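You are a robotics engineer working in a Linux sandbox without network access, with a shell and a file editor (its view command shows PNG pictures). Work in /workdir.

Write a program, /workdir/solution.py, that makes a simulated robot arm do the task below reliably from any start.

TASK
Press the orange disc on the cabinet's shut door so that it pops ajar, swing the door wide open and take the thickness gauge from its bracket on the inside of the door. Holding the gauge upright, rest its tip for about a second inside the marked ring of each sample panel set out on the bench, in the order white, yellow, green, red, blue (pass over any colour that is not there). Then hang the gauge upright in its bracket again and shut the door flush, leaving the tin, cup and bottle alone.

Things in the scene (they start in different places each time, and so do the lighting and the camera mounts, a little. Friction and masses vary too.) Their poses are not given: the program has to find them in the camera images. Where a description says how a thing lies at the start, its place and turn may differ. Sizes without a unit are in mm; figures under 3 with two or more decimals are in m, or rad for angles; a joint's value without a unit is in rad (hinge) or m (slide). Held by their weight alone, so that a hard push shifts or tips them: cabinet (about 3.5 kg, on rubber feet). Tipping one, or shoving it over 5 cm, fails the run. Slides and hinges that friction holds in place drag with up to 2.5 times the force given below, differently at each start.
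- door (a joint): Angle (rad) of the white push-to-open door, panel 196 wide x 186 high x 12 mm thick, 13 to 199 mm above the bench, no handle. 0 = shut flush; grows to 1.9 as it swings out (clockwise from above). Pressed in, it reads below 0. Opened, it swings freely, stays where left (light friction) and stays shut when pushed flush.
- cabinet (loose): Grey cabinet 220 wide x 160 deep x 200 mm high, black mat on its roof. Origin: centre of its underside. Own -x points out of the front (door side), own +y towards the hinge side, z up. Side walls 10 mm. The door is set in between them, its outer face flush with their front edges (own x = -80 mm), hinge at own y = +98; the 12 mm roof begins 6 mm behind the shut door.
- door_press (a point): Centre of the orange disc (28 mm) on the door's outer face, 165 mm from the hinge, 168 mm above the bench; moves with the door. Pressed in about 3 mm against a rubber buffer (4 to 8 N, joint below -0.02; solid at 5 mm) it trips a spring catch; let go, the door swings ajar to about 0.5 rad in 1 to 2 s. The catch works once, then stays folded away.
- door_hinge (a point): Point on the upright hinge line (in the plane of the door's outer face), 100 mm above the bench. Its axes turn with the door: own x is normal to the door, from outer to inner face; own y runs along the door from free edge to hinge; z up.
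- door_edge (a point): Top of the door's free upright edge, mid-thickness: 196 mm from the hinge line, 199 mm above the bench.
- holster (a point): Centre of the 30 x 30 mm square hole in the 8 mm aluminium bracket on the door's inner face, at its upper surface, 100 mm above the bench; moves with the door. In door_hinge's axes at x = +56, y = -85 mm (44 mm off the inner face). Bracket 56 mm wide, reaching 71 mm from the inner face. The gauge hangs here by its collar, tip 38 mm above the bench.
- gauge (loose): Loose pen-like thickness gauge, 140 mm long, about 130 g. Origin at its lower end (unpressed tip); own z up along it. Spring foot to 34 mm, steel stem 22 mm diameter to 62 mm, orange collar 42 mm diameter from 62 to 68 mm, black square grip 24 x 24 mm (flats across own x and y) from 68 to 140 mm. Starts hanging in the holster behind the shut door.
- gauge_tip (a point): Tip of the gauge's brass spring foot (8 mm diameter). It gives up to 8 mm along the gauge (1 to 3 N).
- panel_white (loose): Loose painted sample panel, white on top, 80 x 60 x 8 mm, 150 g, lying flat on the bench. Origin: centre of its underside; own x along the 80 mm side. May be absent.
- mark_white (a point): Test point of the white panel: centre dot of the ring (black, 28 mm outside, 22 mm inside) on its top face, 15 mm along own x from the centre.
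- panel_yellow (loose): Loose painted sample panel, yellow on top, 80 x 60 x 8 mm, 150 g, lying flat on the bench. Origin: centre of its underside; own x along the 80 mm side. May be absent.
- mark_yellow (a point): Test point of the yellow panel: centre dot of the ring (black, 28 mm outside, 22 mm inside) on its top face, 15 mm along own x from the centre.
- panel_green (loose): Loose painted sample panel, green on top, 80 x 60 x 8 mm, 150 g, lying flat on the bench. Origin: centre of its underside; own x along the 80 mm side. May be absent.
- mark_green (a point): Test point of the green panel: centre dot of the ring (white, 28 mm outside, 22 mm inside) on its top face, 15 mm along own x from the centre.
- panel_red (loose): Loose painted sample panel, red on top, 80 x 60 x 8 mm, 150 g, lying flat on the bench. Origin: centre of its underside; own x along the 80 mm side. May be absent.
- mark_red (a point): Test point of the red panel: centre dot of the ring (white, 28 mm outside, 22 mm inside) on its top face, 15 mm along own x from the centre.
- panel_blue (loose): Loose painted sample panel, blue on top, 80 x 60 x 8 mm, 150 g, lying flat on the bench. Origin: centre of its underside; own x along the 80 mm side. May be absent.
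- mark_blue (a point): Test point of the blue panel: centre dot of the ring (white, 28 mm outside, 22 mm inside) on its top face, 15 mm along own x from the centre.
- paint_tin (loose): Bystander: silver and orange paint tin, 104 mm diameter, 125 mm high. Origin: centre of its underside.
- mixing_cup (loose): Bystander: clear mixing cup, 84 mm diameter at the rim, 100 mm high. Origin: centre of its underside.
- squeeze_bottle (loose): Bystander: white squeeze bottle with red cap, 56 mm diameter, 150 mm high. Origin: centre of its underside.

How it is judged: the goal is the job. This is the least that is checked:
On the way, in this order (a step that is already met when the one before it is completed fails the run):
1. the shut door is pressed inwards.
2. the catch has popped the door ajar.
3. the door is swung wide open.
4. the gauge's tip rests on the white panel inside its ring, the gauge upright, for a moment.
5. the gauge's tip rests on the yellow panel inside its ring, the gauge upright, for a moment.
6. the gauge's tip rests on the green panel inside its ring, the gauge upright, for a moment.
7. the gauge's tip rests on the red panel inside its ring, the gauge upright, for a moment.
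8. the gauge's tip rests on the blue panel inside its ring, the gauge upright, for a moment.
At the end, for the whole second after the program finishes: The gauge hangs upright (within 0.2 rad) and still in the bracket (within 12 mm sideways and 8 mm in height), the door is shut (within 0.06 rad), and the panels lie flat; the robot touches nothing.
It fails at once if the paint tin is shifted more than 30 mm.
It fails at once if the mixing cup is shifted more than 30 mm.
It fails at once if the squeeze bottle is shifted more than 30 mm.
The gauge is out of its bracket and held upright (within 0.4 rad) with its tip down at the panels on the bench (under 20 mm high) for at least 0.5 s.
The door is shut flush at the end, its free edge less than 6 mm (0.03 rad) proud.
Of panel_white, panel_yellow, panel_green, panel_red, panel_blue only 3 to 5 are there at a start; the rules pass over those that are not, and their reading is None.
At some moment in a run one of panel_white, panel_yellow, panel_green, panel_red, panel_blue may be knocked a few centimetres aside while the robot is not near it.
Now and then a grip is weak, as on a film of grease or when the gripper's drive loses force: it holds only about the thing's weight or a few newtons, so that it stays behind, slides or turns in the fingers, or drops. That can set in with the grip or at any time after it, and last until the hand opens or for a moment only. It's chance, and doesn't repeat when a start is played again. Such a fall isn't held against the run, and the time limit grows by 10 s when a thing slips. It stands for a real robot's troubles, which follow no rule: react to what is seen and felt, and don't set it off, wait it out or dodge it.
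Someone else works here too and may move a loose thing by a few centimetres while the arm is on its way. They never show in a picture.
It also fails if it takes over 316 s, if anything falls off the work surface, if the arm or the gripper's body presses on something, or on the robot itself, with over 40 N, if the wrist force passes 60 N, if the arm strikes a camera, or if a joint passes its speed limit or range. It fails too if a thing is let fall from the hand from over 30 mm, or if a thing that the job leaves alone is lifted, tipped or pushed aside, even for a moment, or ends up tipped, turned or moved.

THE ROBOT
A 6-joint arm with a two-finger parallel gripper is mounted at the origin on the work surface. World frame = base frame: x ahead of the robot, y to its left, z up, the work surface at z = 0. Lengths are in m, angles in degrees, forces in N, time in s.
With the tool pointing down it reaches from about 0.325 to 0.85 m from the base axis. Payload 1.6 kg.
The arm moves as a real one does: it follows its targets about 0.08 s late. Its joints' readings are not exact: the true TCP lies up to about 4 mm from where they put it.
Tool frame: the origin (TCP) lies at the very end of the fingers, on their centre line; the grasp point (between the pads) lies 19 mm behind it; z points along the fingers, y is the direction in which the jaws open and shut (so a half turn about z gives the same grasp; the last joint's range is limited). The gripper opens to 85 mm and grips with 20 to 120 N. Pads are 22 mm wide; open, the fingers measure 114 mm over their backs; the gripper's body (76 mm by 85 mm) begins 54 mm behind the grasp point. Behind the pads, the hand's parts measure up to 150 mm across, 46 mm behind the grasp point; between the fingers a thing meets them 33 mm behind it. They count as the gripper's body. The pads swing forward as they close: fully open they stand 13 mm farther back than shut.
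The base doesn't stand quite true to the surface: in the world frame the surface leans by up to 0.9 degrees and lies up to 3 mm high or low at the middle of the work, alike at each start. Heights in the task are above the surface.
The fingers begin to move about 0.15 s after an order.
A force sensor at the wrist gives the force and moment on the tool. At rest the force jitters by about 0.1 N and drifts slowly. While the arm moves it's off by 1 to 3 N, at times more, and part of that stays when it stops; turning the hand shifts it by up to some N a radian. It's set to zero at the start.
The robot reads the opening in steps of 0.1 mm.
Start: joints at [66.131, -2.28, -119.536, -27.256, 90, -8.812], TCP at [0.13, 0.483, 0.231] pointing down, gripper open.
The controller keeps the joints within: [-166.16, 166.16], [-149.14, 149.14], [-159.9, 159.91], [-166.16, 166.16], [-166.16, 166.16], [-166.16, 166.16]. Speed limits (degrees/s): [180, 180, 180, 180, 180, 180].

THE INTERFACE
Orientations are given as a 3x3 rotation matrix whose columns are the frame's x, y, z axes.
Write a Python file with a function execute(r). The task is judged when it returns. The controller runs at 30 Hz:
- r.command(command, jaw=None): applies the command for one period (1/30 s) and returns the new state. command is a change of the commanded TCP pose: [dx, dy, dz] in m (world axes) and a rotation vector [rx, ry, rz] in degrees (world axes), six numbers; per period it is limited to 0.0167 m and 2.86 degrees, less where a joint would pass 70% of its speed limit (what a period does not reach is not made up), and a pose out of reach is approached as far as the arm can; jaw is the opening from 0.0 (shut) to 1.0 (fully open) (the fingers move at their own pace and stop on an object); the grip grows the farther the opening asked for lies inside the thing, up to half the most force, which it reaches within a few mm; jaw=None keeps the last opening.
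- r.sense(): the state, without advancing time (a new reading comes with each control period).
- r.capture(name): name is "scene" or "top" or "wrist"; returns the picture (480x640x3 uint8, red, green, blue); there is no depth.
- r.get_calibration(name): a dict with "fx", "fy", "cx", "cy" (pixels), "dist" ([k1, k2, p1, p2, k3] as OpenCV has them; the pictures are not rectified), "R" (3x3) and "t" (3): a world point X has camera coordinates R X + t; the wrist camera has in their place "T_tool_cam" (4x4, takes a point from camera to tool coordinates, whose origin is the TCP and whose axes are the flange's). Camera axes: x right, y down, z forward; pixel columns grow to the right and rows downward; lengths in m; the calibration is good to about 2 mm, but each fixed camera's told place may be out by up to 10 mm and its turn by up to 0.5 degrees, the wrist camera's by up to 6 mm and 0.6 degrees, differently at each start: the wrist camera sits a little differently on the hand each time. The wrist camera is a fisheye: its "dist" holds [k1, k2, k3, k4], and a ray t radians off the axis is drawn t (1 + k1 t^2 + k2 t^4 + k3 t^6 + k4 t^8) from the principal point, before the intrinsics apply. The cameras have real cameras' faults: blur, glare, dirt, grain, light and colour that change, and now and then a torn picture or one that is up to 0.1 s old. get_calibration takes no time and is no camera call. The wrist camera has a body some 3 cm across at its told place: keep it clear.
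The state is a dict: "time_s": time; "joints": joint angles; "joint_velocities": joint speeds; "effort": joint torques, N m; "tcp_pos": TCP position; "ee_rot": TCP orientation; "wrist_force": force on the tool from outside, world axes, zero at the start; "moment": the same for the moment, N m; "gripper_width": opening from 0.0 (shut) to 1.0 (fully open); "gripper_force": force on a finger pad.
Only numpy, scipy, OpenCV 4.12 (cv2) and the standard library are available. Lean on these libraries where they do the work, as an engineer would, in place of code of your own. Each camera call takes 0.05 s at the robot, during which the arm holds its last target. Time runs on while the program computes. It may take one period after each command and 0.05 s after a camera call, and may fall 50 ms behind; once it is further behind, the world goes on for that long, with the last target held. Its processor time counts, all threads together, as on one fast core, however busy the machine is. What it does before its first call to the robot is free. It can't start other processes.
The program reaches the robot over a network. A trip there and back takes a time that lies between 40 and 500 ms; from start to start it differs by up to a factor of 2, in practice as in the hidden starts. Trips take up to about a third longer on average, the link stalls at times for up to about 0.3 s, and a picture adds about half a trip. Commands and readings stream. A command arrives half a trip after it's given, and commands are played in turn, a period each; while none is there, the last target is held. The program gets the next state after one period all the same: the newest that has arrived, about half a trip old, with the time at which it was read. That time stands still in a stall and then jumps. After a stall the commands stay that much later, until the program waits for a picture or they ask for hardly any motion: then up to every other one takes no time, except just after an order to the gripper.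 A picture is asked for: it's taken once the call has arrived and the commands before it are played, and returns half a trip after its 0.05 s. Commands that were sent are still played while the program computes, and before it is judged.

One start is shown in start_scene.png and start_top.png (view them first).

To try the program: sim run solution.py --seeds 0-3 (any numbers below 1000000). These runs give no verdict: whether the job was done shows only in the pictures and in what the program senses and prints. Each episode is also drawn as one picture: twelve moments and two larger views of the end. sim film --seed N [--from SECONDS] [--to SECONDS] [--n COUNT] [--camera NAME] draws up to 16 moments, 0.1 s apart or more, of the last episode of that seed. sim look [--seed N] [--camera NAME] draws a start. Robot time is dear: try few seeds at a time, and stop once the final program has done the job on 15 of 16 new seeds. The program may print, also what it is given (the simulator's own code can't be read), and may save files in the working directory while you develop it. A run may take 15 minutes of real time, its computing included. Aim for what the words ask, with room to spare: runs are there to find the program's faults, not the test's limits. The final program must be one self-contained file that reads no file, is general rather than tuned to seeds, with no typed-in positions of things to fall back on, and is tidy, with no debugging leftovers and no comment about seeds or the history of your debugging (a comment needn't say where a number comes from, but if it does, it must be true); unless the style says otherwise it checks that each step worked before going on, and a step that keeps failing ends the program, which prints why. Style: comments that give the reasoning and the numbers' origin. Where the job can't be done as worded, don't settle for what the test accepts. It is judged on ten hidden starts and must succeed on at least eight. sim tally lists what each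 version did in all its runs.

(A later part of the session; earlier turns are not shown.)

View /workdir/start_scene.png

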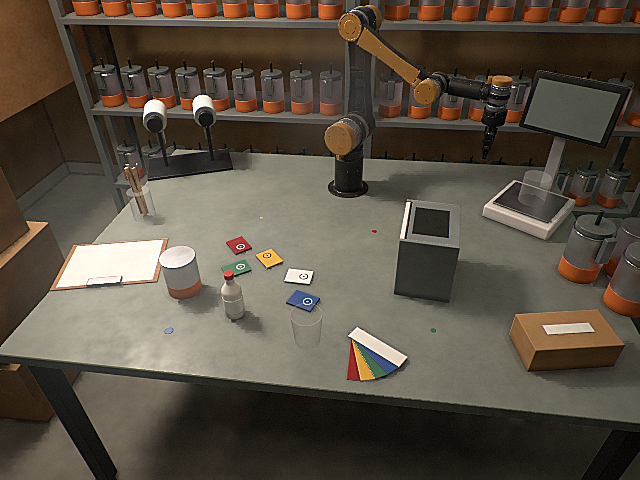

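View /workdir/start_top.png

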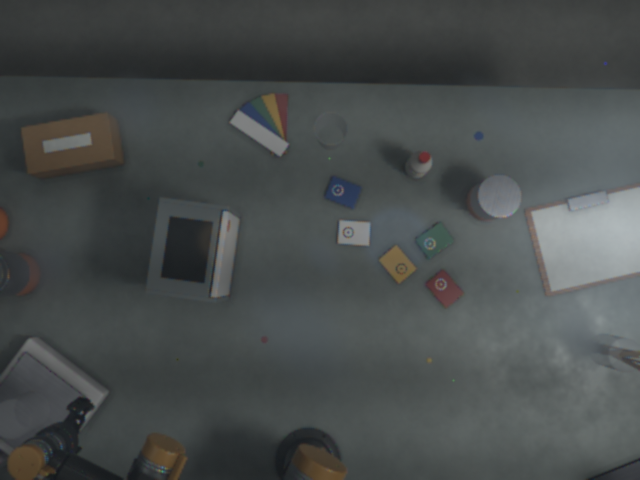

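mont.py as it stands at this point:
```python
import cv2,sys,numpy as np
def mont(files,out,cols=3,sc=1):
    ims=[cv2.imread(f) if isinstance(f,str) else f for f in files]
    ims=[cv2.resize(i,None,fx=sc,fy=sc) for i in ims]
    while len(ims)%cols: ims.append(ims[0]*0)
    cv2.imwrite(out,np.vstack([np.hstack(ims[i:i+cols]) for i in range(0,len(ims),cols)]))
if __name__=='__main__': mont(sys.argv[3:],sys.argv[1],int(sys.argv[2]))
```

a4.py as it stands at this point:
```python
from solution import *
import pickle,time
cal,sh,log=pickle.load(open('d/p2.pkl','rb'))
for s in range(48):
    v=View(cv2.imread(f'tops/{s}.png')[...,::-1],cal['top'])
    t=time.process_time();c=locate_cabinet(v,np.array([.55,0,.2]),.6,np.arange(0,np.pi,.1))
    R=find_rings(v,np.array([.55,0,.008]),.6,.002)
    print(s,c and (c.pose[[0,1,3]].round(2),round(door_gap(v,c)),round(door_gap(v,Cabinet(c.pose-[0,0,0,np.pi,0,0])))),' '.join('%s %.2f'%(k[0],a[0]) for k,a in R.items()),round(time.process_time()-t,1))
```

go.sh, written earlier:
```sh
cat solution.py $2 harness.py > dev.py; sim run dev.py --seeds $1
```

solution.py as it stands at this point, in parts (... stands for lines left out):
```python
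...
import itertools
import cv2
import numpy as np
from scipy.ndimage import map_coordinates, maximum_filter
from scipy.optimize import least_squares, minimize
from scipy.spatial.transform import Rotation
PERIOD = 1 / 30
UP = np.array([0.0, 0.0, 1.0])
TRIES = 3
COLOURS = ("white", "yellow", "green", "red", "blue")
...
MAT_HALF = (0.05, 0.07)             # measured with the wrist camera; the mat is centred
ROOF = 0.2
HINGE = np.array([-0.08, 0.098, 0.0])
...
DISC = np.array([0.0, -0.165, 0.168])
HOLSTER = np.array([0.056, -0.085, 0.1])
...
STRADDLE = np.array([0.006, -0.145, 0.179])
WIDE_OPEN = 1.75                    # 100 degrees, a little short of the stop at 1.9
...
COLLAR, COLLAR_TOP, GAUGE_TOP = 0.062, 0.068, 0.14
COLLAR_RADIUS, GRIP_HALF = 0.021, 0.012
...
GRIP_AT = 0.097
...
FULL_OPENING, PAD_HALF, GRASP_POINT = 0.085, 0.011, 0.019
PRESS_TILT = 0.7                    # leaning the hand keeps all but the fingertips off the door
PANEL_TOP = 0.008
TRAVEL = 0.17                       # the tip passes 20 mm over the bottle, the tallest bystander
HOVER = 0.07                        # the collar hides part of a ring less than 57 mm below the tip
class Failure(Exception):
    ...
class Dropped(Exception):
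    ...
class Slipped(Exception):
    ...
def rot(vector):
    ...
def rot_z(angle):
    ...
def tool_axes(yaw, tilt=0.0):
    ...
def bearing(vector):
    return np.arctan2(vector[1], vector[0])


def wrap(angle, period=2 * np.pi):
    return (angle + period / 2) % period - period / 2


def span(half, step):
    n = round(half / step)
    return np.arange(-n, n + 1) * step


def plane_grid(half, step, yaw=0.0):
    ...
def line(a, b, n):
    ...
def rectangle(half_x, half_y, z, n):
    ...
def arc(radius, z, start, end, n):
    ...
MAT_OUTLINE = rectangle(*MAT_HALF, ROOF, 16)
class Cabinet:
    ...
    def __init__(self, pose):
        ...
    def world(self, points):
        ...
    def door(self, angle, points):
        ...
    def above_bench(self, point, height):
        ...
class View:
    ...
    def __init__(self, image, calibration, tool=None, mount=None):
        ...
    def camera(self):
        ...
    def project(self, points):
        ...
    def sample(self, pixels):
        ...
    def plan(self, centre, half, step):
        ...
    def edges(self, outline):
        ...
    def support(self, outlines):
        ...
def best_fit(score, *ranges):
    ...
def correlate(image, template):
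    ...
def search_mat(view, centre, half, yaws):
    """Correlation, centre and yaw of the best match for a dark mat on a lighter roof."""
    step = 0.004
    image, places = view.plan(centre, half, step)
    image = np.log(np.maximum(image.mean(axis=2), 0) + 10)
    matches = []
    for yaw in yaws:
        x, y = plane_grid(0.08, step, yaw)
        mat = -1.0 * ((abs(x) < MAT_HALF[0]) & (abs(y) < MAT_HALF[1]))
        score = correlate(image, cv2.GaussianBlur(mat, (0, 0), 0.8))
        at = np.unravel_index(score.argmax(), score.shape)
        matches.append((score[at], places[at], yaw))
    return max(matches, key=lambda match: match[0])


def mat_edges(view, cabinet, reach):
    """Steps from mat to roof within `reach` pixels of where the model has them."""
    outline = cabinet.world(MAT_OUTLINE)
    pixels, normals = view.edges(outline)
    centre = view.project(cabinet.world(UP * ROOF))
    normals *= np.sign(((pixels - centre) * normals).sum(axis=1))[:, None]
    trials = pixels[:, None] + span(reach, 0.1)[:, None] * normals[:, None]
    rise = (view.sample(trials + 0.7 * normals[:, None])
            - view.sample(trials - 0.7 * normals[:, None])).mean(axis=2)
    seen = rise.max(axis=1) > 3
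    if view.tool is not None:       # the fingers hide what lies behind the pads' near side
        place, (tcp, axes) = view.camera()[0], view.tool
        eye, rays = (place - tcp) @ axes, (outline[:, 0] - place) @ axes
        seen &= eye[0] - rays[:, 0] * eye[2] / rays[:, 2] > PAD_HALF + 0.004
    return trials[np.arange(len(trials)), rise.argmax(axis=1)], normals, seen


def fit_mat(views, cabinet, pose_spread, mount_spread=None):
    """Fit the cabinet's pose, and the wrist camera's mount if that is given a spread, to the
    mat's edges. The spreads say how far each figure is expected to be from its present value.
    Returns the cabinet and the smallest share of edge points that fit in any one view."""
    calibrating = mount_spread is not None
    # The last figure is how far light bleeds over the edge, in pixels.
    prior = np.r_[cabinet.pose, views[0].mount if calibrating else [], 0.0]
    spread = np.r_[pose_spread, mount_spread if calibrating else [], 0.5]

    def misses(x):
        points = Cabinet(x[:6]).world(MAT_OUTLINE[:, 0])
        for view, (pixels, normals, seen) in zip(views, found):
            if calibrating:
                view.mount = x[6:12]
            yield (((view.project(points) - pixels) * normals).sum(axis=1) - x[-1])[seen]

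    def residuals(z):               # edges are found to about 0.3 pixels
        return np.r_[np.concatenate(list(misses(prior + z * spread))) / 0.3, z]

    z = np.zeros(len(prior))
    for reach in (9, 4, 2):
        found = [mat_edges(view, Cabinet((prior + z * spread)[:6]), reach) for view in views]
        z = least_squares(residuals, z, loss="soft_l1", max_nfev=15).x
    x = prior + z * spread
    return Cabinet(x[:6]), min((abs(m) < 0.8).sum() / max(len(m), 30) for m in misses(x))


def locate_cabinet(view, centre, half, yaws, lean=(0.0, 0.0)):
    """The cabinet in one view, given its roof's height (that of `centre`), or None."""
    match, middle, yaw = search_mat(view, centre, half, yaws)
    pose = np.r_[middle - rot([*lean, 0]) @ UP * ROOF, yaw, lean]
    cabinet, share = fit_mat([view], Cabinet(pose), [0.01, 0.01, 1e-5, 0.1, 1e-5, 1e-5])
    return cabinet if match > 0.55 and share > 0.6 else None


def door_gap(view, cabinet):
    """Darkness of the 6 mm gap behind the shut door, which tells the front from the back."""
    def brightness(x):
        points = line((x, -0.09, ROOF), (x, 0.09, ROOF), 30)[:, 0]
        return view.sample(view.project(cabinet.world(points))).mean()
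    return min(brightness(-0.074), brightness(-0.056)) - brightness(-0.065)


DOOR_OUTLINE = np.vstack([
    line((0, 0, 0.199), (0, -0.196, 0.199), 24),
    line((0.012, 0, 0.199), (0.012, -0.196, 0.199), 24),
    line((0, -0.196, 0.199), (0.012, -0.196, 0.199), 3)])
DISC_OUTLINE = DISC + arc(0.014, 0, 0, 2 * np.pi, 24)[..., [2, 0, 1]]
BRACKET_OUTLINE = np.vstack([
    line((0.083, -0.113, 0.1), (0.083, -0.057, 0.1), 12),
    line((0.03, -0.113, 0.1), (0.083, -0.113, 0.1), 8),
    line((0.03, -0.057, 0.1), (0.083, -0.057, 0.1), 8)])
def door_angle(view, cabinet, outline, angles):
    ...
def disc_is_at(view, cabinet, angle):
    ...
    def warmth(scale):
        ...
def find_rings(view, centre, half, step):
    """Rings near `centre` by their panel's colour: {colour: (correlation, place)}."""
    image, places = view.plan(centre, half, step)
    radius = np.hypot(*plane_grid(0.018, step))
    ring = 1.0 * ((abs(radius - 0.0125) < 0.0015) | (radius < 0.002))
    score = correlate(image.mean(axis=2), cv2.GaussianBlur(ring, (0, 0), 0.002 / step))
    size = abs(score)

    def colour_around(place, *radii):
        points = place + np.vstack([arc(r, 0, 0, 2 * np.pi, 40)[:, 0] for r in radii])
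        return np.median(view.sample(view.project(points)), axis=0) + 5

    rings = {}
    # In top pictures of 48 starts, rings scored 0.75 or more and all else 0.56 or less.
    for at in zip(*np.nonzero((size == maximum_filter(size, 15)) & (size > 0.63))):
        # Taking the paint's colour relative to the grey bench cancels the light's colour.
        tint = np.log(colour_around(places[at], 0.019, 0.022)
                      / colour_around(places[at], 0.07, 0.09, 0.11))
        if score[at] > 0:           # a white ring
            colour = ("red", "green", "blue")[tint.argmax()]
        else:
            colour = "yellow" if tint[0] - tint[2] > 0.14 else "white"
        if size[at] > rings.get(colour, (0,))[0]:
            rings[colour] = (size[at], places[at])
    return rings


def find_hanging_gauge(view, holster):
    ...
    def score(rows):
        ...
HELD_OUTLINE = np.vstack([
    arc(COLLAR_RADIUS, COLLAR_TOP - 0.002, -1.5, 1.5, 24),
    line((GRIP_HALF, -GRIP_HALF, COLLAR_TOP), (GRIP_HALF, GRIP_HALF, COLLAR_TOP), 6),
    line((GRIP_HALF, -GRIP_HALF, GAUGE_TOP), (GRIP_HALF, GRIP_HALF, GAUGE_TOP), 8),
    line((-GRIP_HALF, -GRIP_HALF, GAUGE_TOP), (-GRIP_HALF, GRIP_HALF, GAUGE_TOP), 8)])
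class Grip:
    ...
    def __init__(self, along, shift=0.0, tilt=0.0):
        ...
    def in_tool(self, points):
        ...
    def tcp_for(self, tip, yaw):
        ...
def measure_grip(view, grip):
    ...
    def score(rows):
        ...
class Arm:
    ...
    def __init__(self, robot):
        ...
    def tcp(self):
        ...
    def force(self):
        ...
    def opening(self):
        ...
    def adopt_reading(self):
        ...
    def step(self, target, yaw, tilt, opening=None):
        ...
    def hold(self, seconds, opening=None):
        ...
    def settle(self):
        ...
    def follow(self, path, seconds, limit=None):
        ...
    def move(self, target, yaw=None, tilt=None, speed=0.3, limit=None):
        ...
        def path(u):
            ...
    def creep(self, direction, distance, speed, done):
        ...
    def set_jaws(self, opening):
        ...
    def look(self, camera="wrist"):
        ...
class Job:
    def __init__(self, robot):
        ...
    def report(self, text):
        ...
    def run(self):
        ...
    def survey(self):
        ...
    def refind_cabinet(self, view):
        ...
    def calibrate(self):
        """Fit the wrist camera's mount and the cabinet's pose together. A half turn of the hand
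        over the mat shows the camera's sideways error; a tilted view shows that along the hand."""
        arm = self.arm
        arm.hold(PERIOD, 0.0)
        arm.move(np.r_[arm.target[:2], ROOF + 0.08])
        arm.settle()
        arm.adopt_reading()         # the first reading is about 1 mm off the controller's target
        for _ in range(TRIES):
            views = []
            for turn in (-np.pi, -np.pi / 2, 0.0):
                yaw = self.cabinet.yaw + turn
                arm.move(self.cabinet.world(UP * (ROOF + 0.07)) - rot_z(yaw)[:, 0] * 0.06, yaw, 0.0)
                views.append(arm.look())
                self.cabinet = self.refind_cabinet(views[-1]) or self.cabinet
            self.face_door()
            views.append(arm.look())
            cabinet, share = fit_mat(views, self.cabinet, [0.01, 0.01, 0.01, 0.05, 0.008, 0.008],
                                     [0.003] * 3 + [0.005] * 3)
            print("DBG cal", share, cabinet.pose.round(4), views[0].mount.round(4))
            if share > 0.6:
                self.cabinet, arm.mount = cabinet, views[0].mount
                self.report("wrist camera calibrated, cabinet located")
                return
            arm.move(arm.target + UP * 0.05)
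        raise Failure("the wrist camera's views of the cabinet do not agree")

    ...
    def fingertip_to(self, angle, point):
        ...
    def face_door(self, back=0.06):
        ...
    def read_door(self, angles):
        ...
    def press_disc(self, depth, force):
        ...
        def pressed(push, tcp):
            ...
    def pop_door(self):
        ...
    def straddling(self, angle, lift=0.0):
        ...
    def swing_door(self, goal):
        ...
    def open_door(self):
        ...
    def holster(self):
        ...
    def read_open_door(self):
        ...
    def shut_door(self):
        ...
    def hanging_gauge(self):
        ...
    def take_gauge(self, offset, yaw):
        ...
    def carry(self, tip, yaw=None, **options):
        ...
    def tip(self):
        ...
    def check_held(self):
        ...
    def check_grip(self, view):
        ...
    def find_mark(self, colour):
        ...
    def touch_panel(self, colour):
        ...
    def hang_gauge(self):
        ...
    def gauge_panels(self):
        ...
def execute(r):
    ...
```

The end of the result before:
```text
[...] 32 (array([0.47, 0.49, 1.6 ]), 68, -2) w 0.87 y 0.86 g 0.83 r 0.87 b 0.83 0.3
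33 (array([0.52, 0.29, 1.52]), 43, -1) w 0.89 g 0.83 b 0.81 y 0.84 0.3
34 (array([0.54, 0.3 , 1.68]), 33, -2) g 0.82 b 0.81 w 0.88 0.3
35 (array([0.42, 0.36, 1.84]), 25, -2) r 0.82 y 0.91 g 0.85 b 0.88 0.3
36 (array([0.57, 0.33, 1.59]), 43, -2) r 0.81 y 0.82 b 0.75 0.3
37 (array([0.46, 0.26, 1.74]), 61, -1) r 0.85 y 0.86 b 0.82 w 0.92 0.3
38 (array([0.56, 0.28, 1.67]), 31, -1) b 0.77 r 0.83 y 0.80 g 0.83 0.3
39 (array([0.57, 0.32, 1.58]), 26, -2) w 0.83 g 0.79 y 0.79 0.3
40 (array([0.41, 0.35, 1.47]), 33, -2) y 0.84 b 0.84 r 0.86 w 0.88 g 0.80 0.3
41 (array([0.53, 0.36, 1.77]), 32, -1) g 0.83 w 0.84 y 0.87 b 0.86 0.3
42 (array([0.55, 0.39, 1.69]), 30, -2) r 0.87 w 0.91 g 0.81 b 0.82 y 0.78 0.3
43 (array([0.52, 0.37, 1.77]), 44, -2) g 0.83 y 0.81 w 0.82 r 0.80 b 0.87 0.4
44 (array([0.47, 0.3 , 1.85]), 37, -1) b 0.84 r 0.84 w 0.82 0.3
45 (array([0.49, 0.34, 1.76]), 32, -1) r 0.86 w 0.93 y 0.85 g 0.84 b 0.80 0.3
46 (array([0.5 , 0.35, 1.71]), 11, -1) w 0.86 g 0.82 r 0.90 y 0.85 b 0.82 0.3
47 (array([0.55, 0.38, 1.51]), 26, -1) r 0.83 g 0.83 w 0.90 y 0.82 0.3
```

```bash
cd /workdir; cat > a5.py <<'E'
from solution import *
import pickle
from mont import mont
cal,sh,log=pickle.load(open('d/p2.pkl','rb'));ims=[]
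for s in (26,16,29,46,11,9):
    v=View(cv2.imread(f'tops/{s}.png')[...,::-1],cal['top'])
    c=locate_cabinet(v,np.array([.6,.3,.2]),.3,np.arange(0,np.pi,.1))
    print(find_rings(v,np.array([.55,0,.008]),.6,.002).get('blue'))
    I=cv2.resize(v.rgb[...,::-1].astype('u1'),None,fx=4,fy=4,interpolation=cv2.INTER_CUBIC);u=v.project(c.world(MAT_OUTLINE[:,0]))
    for p in u: cv2.circle(I,tuple(((p+.5)*4-.5).round().astype(int)),2,(0,0,255),-1)
    ims.append(cv2.getRectSubPix(I,(560,560),tuple(map(float,u.mean(0)*4))))
mont(ims,'t.png',3)
E
python a5.py
```

View /workdir/t.png

```text
None
(np.float32(0.80699104), array([ 0.494, -0.266,  0.008]))
(np.float32(0.7984343), array([ 0.572, -0.166,  0.008]))
(np.float32(0.8203086), array([0.526, 0.008, 0.008]))
(np.float32(0.81821454), array([ 0.386, -0.216,  0.008]))
(np.float32(0.63921946), array([0.036, 0.198, 0.008]))
```

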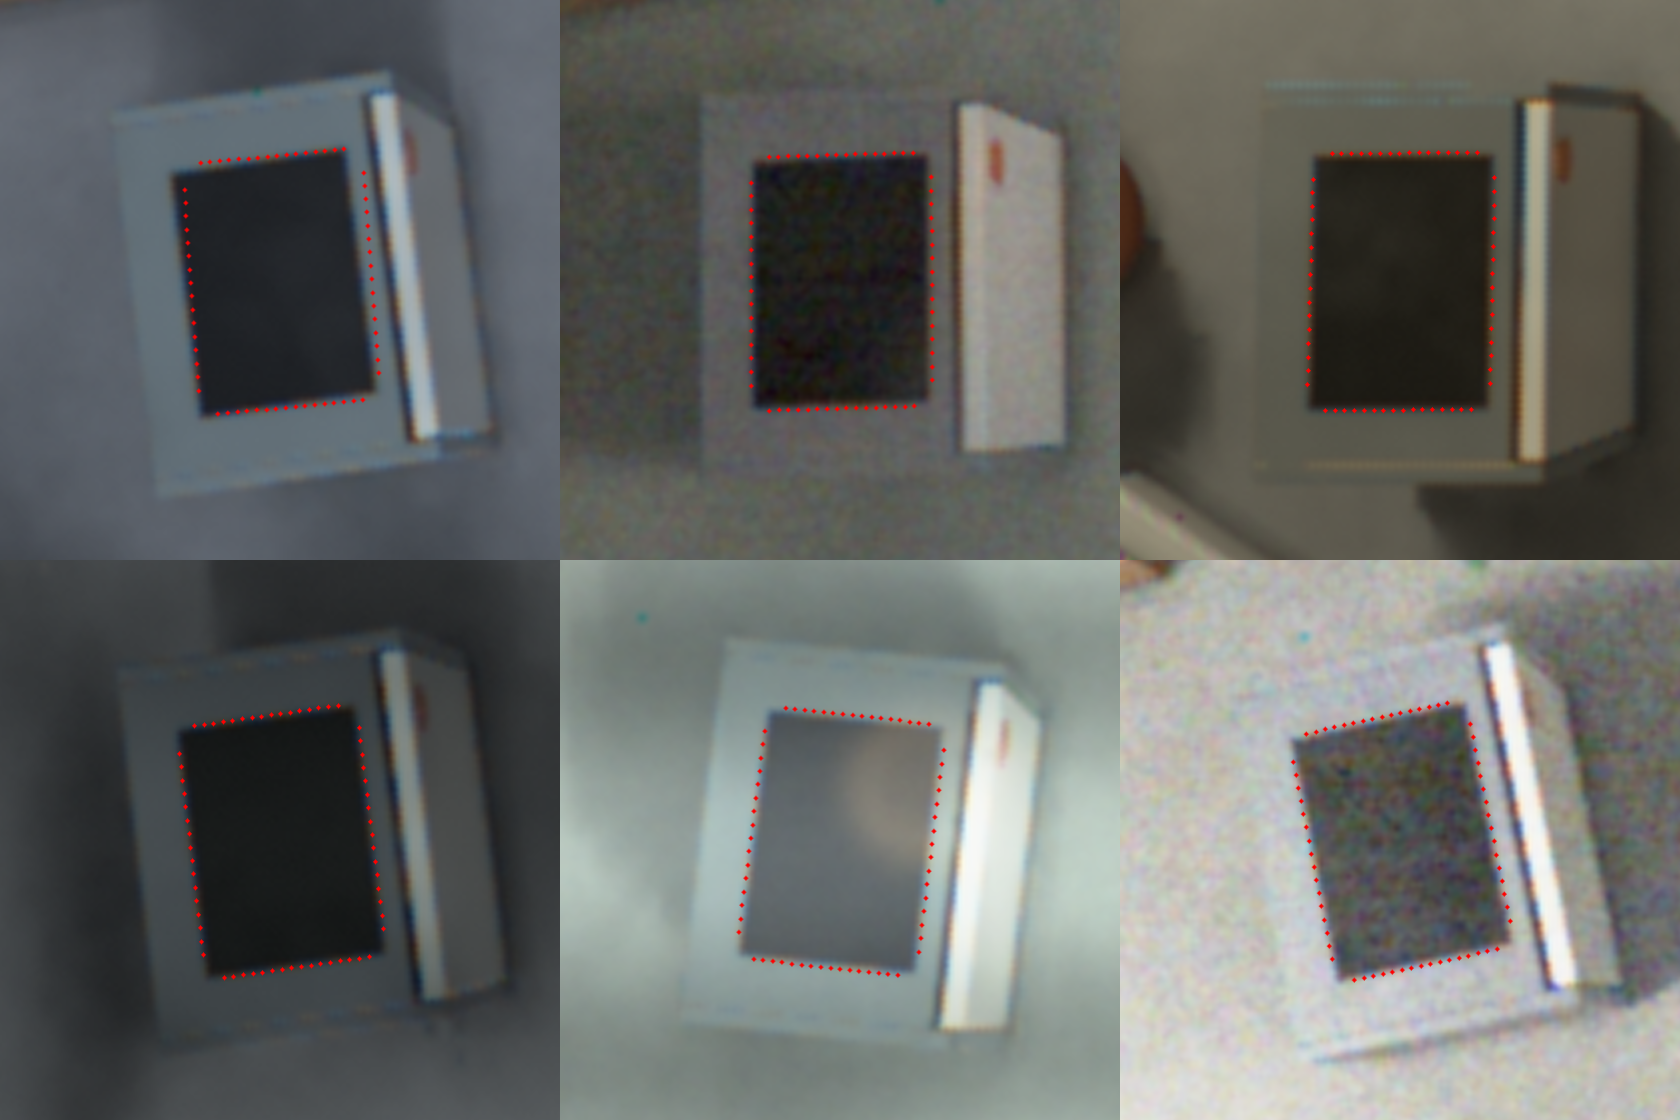

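```bash
cd /workdir; cat > ed.py <<'E'
def sub(*pairs,f='solution.py'):
    s=open(f).read()
    for a,b in zip(pairs[::2],pairs[1::2]):
        assert s.count(a)==1,(s.count(a),a)
        s=s.replace(a,b)
    open(f,'w').write(s)
def between(a,b,new,f='solution.py'):
    s=open(f).read(); i=s.index(a); j=s.index(b,i)
    open(f,'w').write(s[:i]+new+s[j:])
E
python - <<'E'
from ed import *
sub('''def span(half''','''def in_reach(places):
    """Ahead of the arm and within its working ring, with 3 cm to spare for the cameras' error."""
    radius = np.hypot(places[..., 0], places[..., 1])
    return (radius > 0.295) & (radius < 0.88) & (places[..., 0] > 0.1)


def span(half''',
'cv2.GaussianBlur(mat, (0, 0), 0.8))','cv2.GaussianBlur(mat, (0, 0), 0.8)) * in_reach(places)',
'size = abs(score)','size = abs(score) * in_reach(places)',
'within `reach` pixels of where the model has them','within `reach` of where the model has them',
'''    trials = pixels[:, None] + span(reach, 0.1)''','''    scale = view.calibration["fx"] / np.linalg.norm(view.camera()[0] - cabinet.world(UP * ROOF))
    trials = pixels[:, None] + span(reach * scale, 0.1)''',
'''def fit_mat(views, cabinet, pose_spread, mount_spread=None):''','''def fit_mat(views, guesses, pose_spread, mount_spread=None):''',
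'''mat's edges. The spreads say how far each figure is expected to be from its present value.
''','''mat's edges. `guesses` holds a rough cabinet for each view. The spreads say how far each
    figure is expected to be from the first guess and the present mount.
''',
'np.r_[cabinet.pose, views','np.r_[guesses[0].pose, views',
'''    for reach in (9, 4, 2):
        found = [mat_edges(view, Cabinet((prior + z * spread)[:6]), reach) for view in views]
        z = least_squares(residuals, z, loss="soft_l1", max_nfev=15).x
    x = prior + z * spread
''','''    for reach in (0.009, 0.004, 0.003):     # short of the door's bright edge, 18 mm from the mat
        found = [mat_edges(view, guess, reach) for view, guess in zip(views, guesses)]
        z = least_squares(residuals, z, loss="soft_l1", max_nfev=15).x
        x = prior + z * spread
        list(misses(x))                     # leaves the views with the fitted mount
        guesses = [Cabinet(x[:6])] * len(views)
''',
'fit_mat([view], Cabinet(pose),','fit_mat([view], [Cabinet(pose)],',
'''Darkness of the 6 mm gap behind the shut door, which''','''Contrast of the shut door's top with the dark gap behind it, which''',
'min(brightness(-0.074), brightness(-0.056)) - brightness(-0.065)','brightness(-0.074) - brightness(-0.065)',
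'''            views = []
''','''            views, guesses = [], []

            def add_view():
                views.append(arm.look())
                self.cabinet = self.refind_cabinet(views[-1]) or self.cabinet
                guesses.append(self.cabinet)

''','''                views.append(arm.look())
                self.cabinet = self.refind_cabinet(views[-1]) or self.cabinet
            self.face_door()
            views.append(arm.look())
            cabinet, share = fit_mat(views, self.cabinet,''','''                add_view()
            self.face_door()
            add_view()
            cabinet, share = fit_mat(views, guesses,''')
E
python a4.py | awk '{print $1,$2,$3,$4,$5,$6,$7}' | column -c 200; time bash go.sh 1-3
```

```text
seed 1: ran (124.34 s, 0.12 s of it while the program computed)
  peaks (forces smoothed over 0.04 s; joint_speed as a share of its limit): {'wrist_N': 10.26, 'joint_speed': 0.5}; upsets: ['panel_red knocked at 35.9 s']
  printed:
      0.1 s  panels: white, green, red, blue
    DBG cal 1.0 [0.4365 0.4675 0.0081 1.8273 0.0077 0.0046] [ 0.0025  0.0048  0.0003 -0.0001  0.0016  0.0031]
     12.1 s  wrist camera calibrated, cabinet located
    DBG door 0.5087207031250001 3.17249825238139 [ 0.0011  0.0001  0.     -0.0031 -0.     -0.    ]
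    DBG warmth 0.19631633
     22.1 s  door popped ajar to 0.51 rad
    DBG open 1.744394531250001 1.75 4.317160890879807 [ 0.0002  0.0005  0.      0.0006 -0.     -0.    ]
     36.6 s  door open to 1.74 rad
    DBG hanging [ 0.0029 -0.0019  0.    ] 0.07608545974048808 1.8316058812463663
    DBG width 0.023451639344262296
    DBG grip -0.0081 0.014 1.49 w 0.0235
     45.4 s  gauge taken
    DBG grip -0.0082 -0.028 1.83 w 0.0235
    DBG rings white {'white': (0.92, [0.013, -0.013])}
    DBG grip -0.0083 -0.024 1.83 w 0.0235
    DBG rings white {'white': (0.9, [-0.001, 0.0])}
    DBG contact True [0.0003 0.0002 0.0017]
    DBG load 1.8388255459771892
    DBG grip -0.0084 -0.026 1.81 w 0.0235
    DBG rings white {'white': (0.92, [0.0, -0.001])}
     55.5 s  white panel gauged
    DBG grip -0.0071 -0.010 1.67 w 0.0235
    DBG rings green {'green': (0.94, [0.013, -0.013])}
    DBG grip -0.0079 -0.016 1.56 w 0.0235
    DBG rings green {'green': (0.94, [-0.001, 0.0])}
    DBG contact True [0.0002 0.0002 0.0022]
    DBG load 2.007532489751825
    DBG grip -0.0079 -0.017 1.59 w 0.0235
    DBG rings green {'green': (0.93, [0.001, 0.0])}
     64.4 s  green panel gauged
    DBG grip -0.0082 -0.027 1.57 w 0.0235
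    DBG rings red {'red': (0.89, [-0.025, 0.043])}
    DBG grip -0.0078 -0.018 1.55 w 0.0235
    DBG rings red {'red': (0.92, [-0.001, 0.001])}
    DBG contact True [0.0003 0.0002 0.0025]
    DBG load 1.624318708286133
    DBG grip -0.0079 -0.018 1.58 w 0.0235
    DBG rings red {'red': (0.93, [0.0, -0.001])}
     73.7 s  red panel gauged
    DBG grip -0.0075 -0.016 1.68 w 0.0235
    DBG rings blue {'blue': (0.93, [0.013, -0.013])}
    DBG grip -0.0076 -0.014 1.52 w 0.0235
    DBG rings blue {'blue': (0.95, [0.0, -0.001])}
    DBG contact True [0.0002 0.0001 0.0011]
    DBG load 2.0167229557261637
    DBG grip -0.0078 -0.016 1.54 w 0.0235
    DBG rings blue {'blue': (0.95, [0.0, 0.0])}
     83.9 s  blue panel gauged
    DBG open 1.7586718750000014 1.744394531250001 4.4041446963246855 [ 0.0003  0.0001  0.      0.0004 -0.      0.    ]
    DBG grip -0.0077 0.011 1.55 w 0.0235
    DBG seat True [0.0003 0.0003 0.0007] [-1.6 -0.2  1.3]
    DBG hanging [-0.0036 -0.0008  0.    ] 0.00815569412474848 1.6683173170539287
    DBG door 0.005947265625000005 3.516473305192874 [-0.001  -0.0006  0.      0.0051 -0.      0.    ]
    DBG warmth 0.26976606
    122.9 s  door shut (0.006 rad)
    122.9 s  done
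    saved d/r426061.pkl joints [ -40.  -22. -142.  -60.   88. -105.] [ 66.  33. -76.  -7. 130. 121.]
seed 2: ran (134.54 s, 0.12 s of it while the program computed)
  peaks (forces smoothed over 0.04 s; joint_speed as a share of its limit): {'wrist_N': 10.47, 'joint_speed': 0.5}; upsets: ['panel_blue knocked at 47.8 s', 'panel_white was moved 19 mm at 55.1 s']
  printed:
      0.0 s  panels: white, yellow, green, blue
    DBG cal 1.0 [5.4760e-01 3.5180e-01 7.9000e-03 1.4804e+00 6.8000e-03 8.0000e-04] [ 0.0053 -0.0004 -0.0013  0.0039 -0.0019 -0.0003]
     14.1 s  wrist camera calibrated, cabinet located
    DBG door 0.5062011718750001 3.485016823761254 [ 0.0014 -0.0006 -0.     -0.0019  0.      0.    ]
    DBG warmth 0.17550789
     24.9 s  door popped ajar to 0.51 rad
    DBG open 1.7437695312500012 1.75 4.455763130389998 [ 0.0002  0.0007  0.      0.0014 -0.     -0.    ]
     40.2 s  door open to 1.74 rad
    DBG hanging [ 0.0002 -0.0011  0.    ] -0.1928006888451026 2.1337928061927327
    DBG width 0.023200819672131147
    DBG grip 0.0006 -0.000 1.72 w 0.0232
     49.6 s  gauge taken
    DBG grip 0.0010 -0.003 1.57 w 0.0232
    DBG rings white {'white': (0.93, [-0.003, 0.001])}
    DBG grip 0.0009 0.004 1.52 w 0.0232
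    DBG rings white {'white': (0.93, [0.016, -0.01])}
    DBG contact True [0.0002 0.0002 0.0021]
    DBG load 1.8202386078569257
    DBG grip 0.0011 -0.017 1.70 w 0.0232
    DBG rings white {'white': (0.91, [0.0, 0.0])}
     61.7 s  white panel gauged
    DBG grip 0.0010 -0.019 1.66 w 0.0232
    DBG rings yellow {'yellow': (0.94, [-0.005, 0.001])}
    DBG grip 0.0010 -0.011 1.67 w 0.0232
    DBG rings yellow {'yellow': (0.91, [-0.001, 0.0])}
    DBG contact True [0.0001 0.0002 0.0008]
    DBG load 1.8973621641219836
    DBG grip 0.0010 -0.012 1.66 w 0.0232
    DBG rings yellow {'yellow': (0.92, [0.0, 0.0])}
     72.6 s  yellow panel gauged
    DBG grip 0.0007 -0.004 1.69 w 0.0232
    DBG rings green {'green': (0.92, [-0.006, 0.002])}
    DBG grip 0.0002 0.015 1.70 w 0.0232
    DBG rings green {'green': (0.93, [0.0, -0.001])}
    DBG contact True [0.0002 0.0004 0.0008]
    DBG load 1.8846636723661878
    DBG grip 0.0001 0.017 1.69 w 0.0232
    DBG rings green {'green': (0.93, [0.0, 0.0])}
     82.8 s  green panel gauged
    DBG grip 0.0004 0.009 1.64 w 0.0232
    DBG rings blue {'blue': (0.94, [-0.032, 0.033])}
    DBG grip 0.0003 0.018 1.61 w 0.0232
    DBG rings blue {'blue': (0.95, [-0.001, 0.0])}
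    DBG contact True [0.0002 0.0004 0.0004]
    DBG load 1.7854355381939366
    DBG grip 0.0002 0.018 1.63 w 0.0232
    DBG rings blue {'blue': (0.95, [0.0, 0.0])}
     93.0 s  blue panel gauged
    DBG open 1.7515429687500013 1.7437695312500012 4.177419227181281 [ 0.0003  0.0002  0.     -0.0026  0.      0.    ]
    DBG grip 0.0006 -0.000 1.75 w 0.0232
    DBG seat True [0.0002 0.0003 0.0006] [-0.8 -0.4  0.5]
    DBG hanging [0.0003 0.0001 0.    ] -0.0025630948383522645 2.210164996181101
    DBG door 0.002500000000000004 4.249498929425054 [-0.0013 -0.0002  0.      0.0038 -0.      0.    ]
    DBG warmth 0.21889119
    133.1 s  door shut (0.003 rad)
    133.1 s  done
    saved d/r527823.pkl joints [ -50.  -14. -134.  -64.   87.  -98.] [ 66.  32. -79. -11. 130. 125.]
seed 3: ran (131.56 s, 0.05 s of it while the program computed)
  peaks (forces smoothed over 0.04 s; joint_speed as a share of its limit): {'wrist_N': 10.68, 'joint_speed': 0.52}; upsets: ['panel_white was moved 25 mm at 14.1 s', 'panel_blue knocked at 29.9 s']
  printed:
      0.0 s  panels: white, green, red, blue
    DBG cal 1.0 [0.4646 0.3543 0.0073 1.6826 0.0066 0.0018] [-0.0001 -0.0005  0.0021 -0.0043  0.0026 -0.0005]
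     13.4 s  wrist camera calibrated, cabinet located
    DBG door 0.5048437500000001 3.5068661520690845 [ 0.0012 -0.0003  0.     -0.0033 -0.      0.    ]
    DBG warmth 0.20346086
     23.9 s  door popped ajar to 0.50 rad
    DBG open 1.7428027343750012 1.75 3.2390414458851398 [-0.0002  0.0008  0.      0.0025 -0.     -0.    ]
     38.7 s  door open to 1.74 rad
    DBG hanging [ 0.0005 -0.0013  0.    ] -0.12567053414222684 2.3794381536782145
    DBG width 0.023200819672131147
    DBG grip 0.0002 0.008 1.63 w 0.0232
     48.0 s  gauge taken
    DBG grip 0.0008 -0.011 1.58 w 0.0232
    DBG rings white {'blue': (0.76, [0.081, 0.02]), 'white': (0.93, [-0.009, 0.033])}
    DBG grip 0.0006 -0.009 1.69 w 0.0232
    DBG rings white {'white': (0.92, [-0.001, -0.001])}
    DBG contact True [0.0003 0.0002 0.0003]
    DBG load 1.9615071416129488
    DBG grip 0.0007 -0.009 1.68 w 0.0232
    DBG rings white {'white': (0.94, [0.0, 0.0])}
     58.4 s  white panel gauged
    DBG grip 0.0000 0.010 1.73 w 0.0232
    DBG rings green {'green': (0.93, [0.003, 0.01])}
    DBG grip -0.0001 0.026 1.61 w 0.0232
    DBG rings green {'green': (0.94, [-0.001, -0.001])}
    DBG contact True [0.0003 0.0002 0.0007]
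    DBG load 1.990740264556976
    DBG grip -0.0002 0.009 1.62 w 0.0232
    DBG rings green {'green': (0.94, [0.0, 0.0])}
     68.9 s  green panel gauged
    DBG grip 0.0006 -0.015 1.79 w 0.0232
    DBG rings red {'red': (0.95, [0.003, 0.011])}
    DBG grip -0.0005 0.016 1.74 w 0.0232
    DBG rings red {'red': (0.94, [-0.001, -0.001])}
    DBG contact True [0.0003 0.0003 0.0019]
    DBG load 1.7703413051317518
    DBG grip -0.0005 0.013 1.74 w 0.0232
    DBG rings red {'red': (0.94, [0.0, 0.0])}
     79.3 s  red panel gauged
    DBG grip -0.0000 0.027 1.60 w 0.0232
    DBG rings blue {'blue': (0.83, [-0.019, 0.078])}
    DBG grip 0.0001 0.015 1.65 w 0.0232
    DBG rings blue {'blue': (0.91, [-0.001, -0.001])}
    DBG contact True [0.0003 0.0002 0.001 ]
    DBG load 1.902810574693126
    DBG grip 0.0002 0.014 1.67 w 0.0232
    DBG rings blue {'blue': (0.92, [0.0, 0.0])}
     90.2 s  blue panel gauged
    DBG open 1.7490234375000013 1.7428027343750012 3.2200182642746573 [ 0.0002  0.0003  0.     -0.0014 -0.      0.    ]
    DBG grip 0.0007 -0.011 1.61 w 0.0232
    DBG seat True [0.0004 0.0003 0.0006] [-0.5 -0.4  1.8]
    DBG hanging [-0.0004 -0.0003  0.    ] -0.0028355423698391835 2.4281774335758914
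    DBG door 0.0032031250000000046 4.188647513884578 [-0.0006 -0.0006  0.      0.0036 -0.      0.    ]
    DBG warmth 0.23740001
    130.1 s  door shut (0.003 rad)
    130.1 s  done
    saved d/r877551.pkl joints [ -41.  -22. -140.  -60.   88. -111.] [ 66.  31. -87. -10. 130. 118.]
seed 1 drawn, picture: /workdir/pics/film_6_1.png
seed 2 drawn, picture: /workdir/pics/film_6_2.png
seed 3 drawn, picture: /workdir/pics/film_6_3.png
3 run
bash: column: command not found

real	5m56.989s
user	0m0.050s
sys	0m0.004s
```

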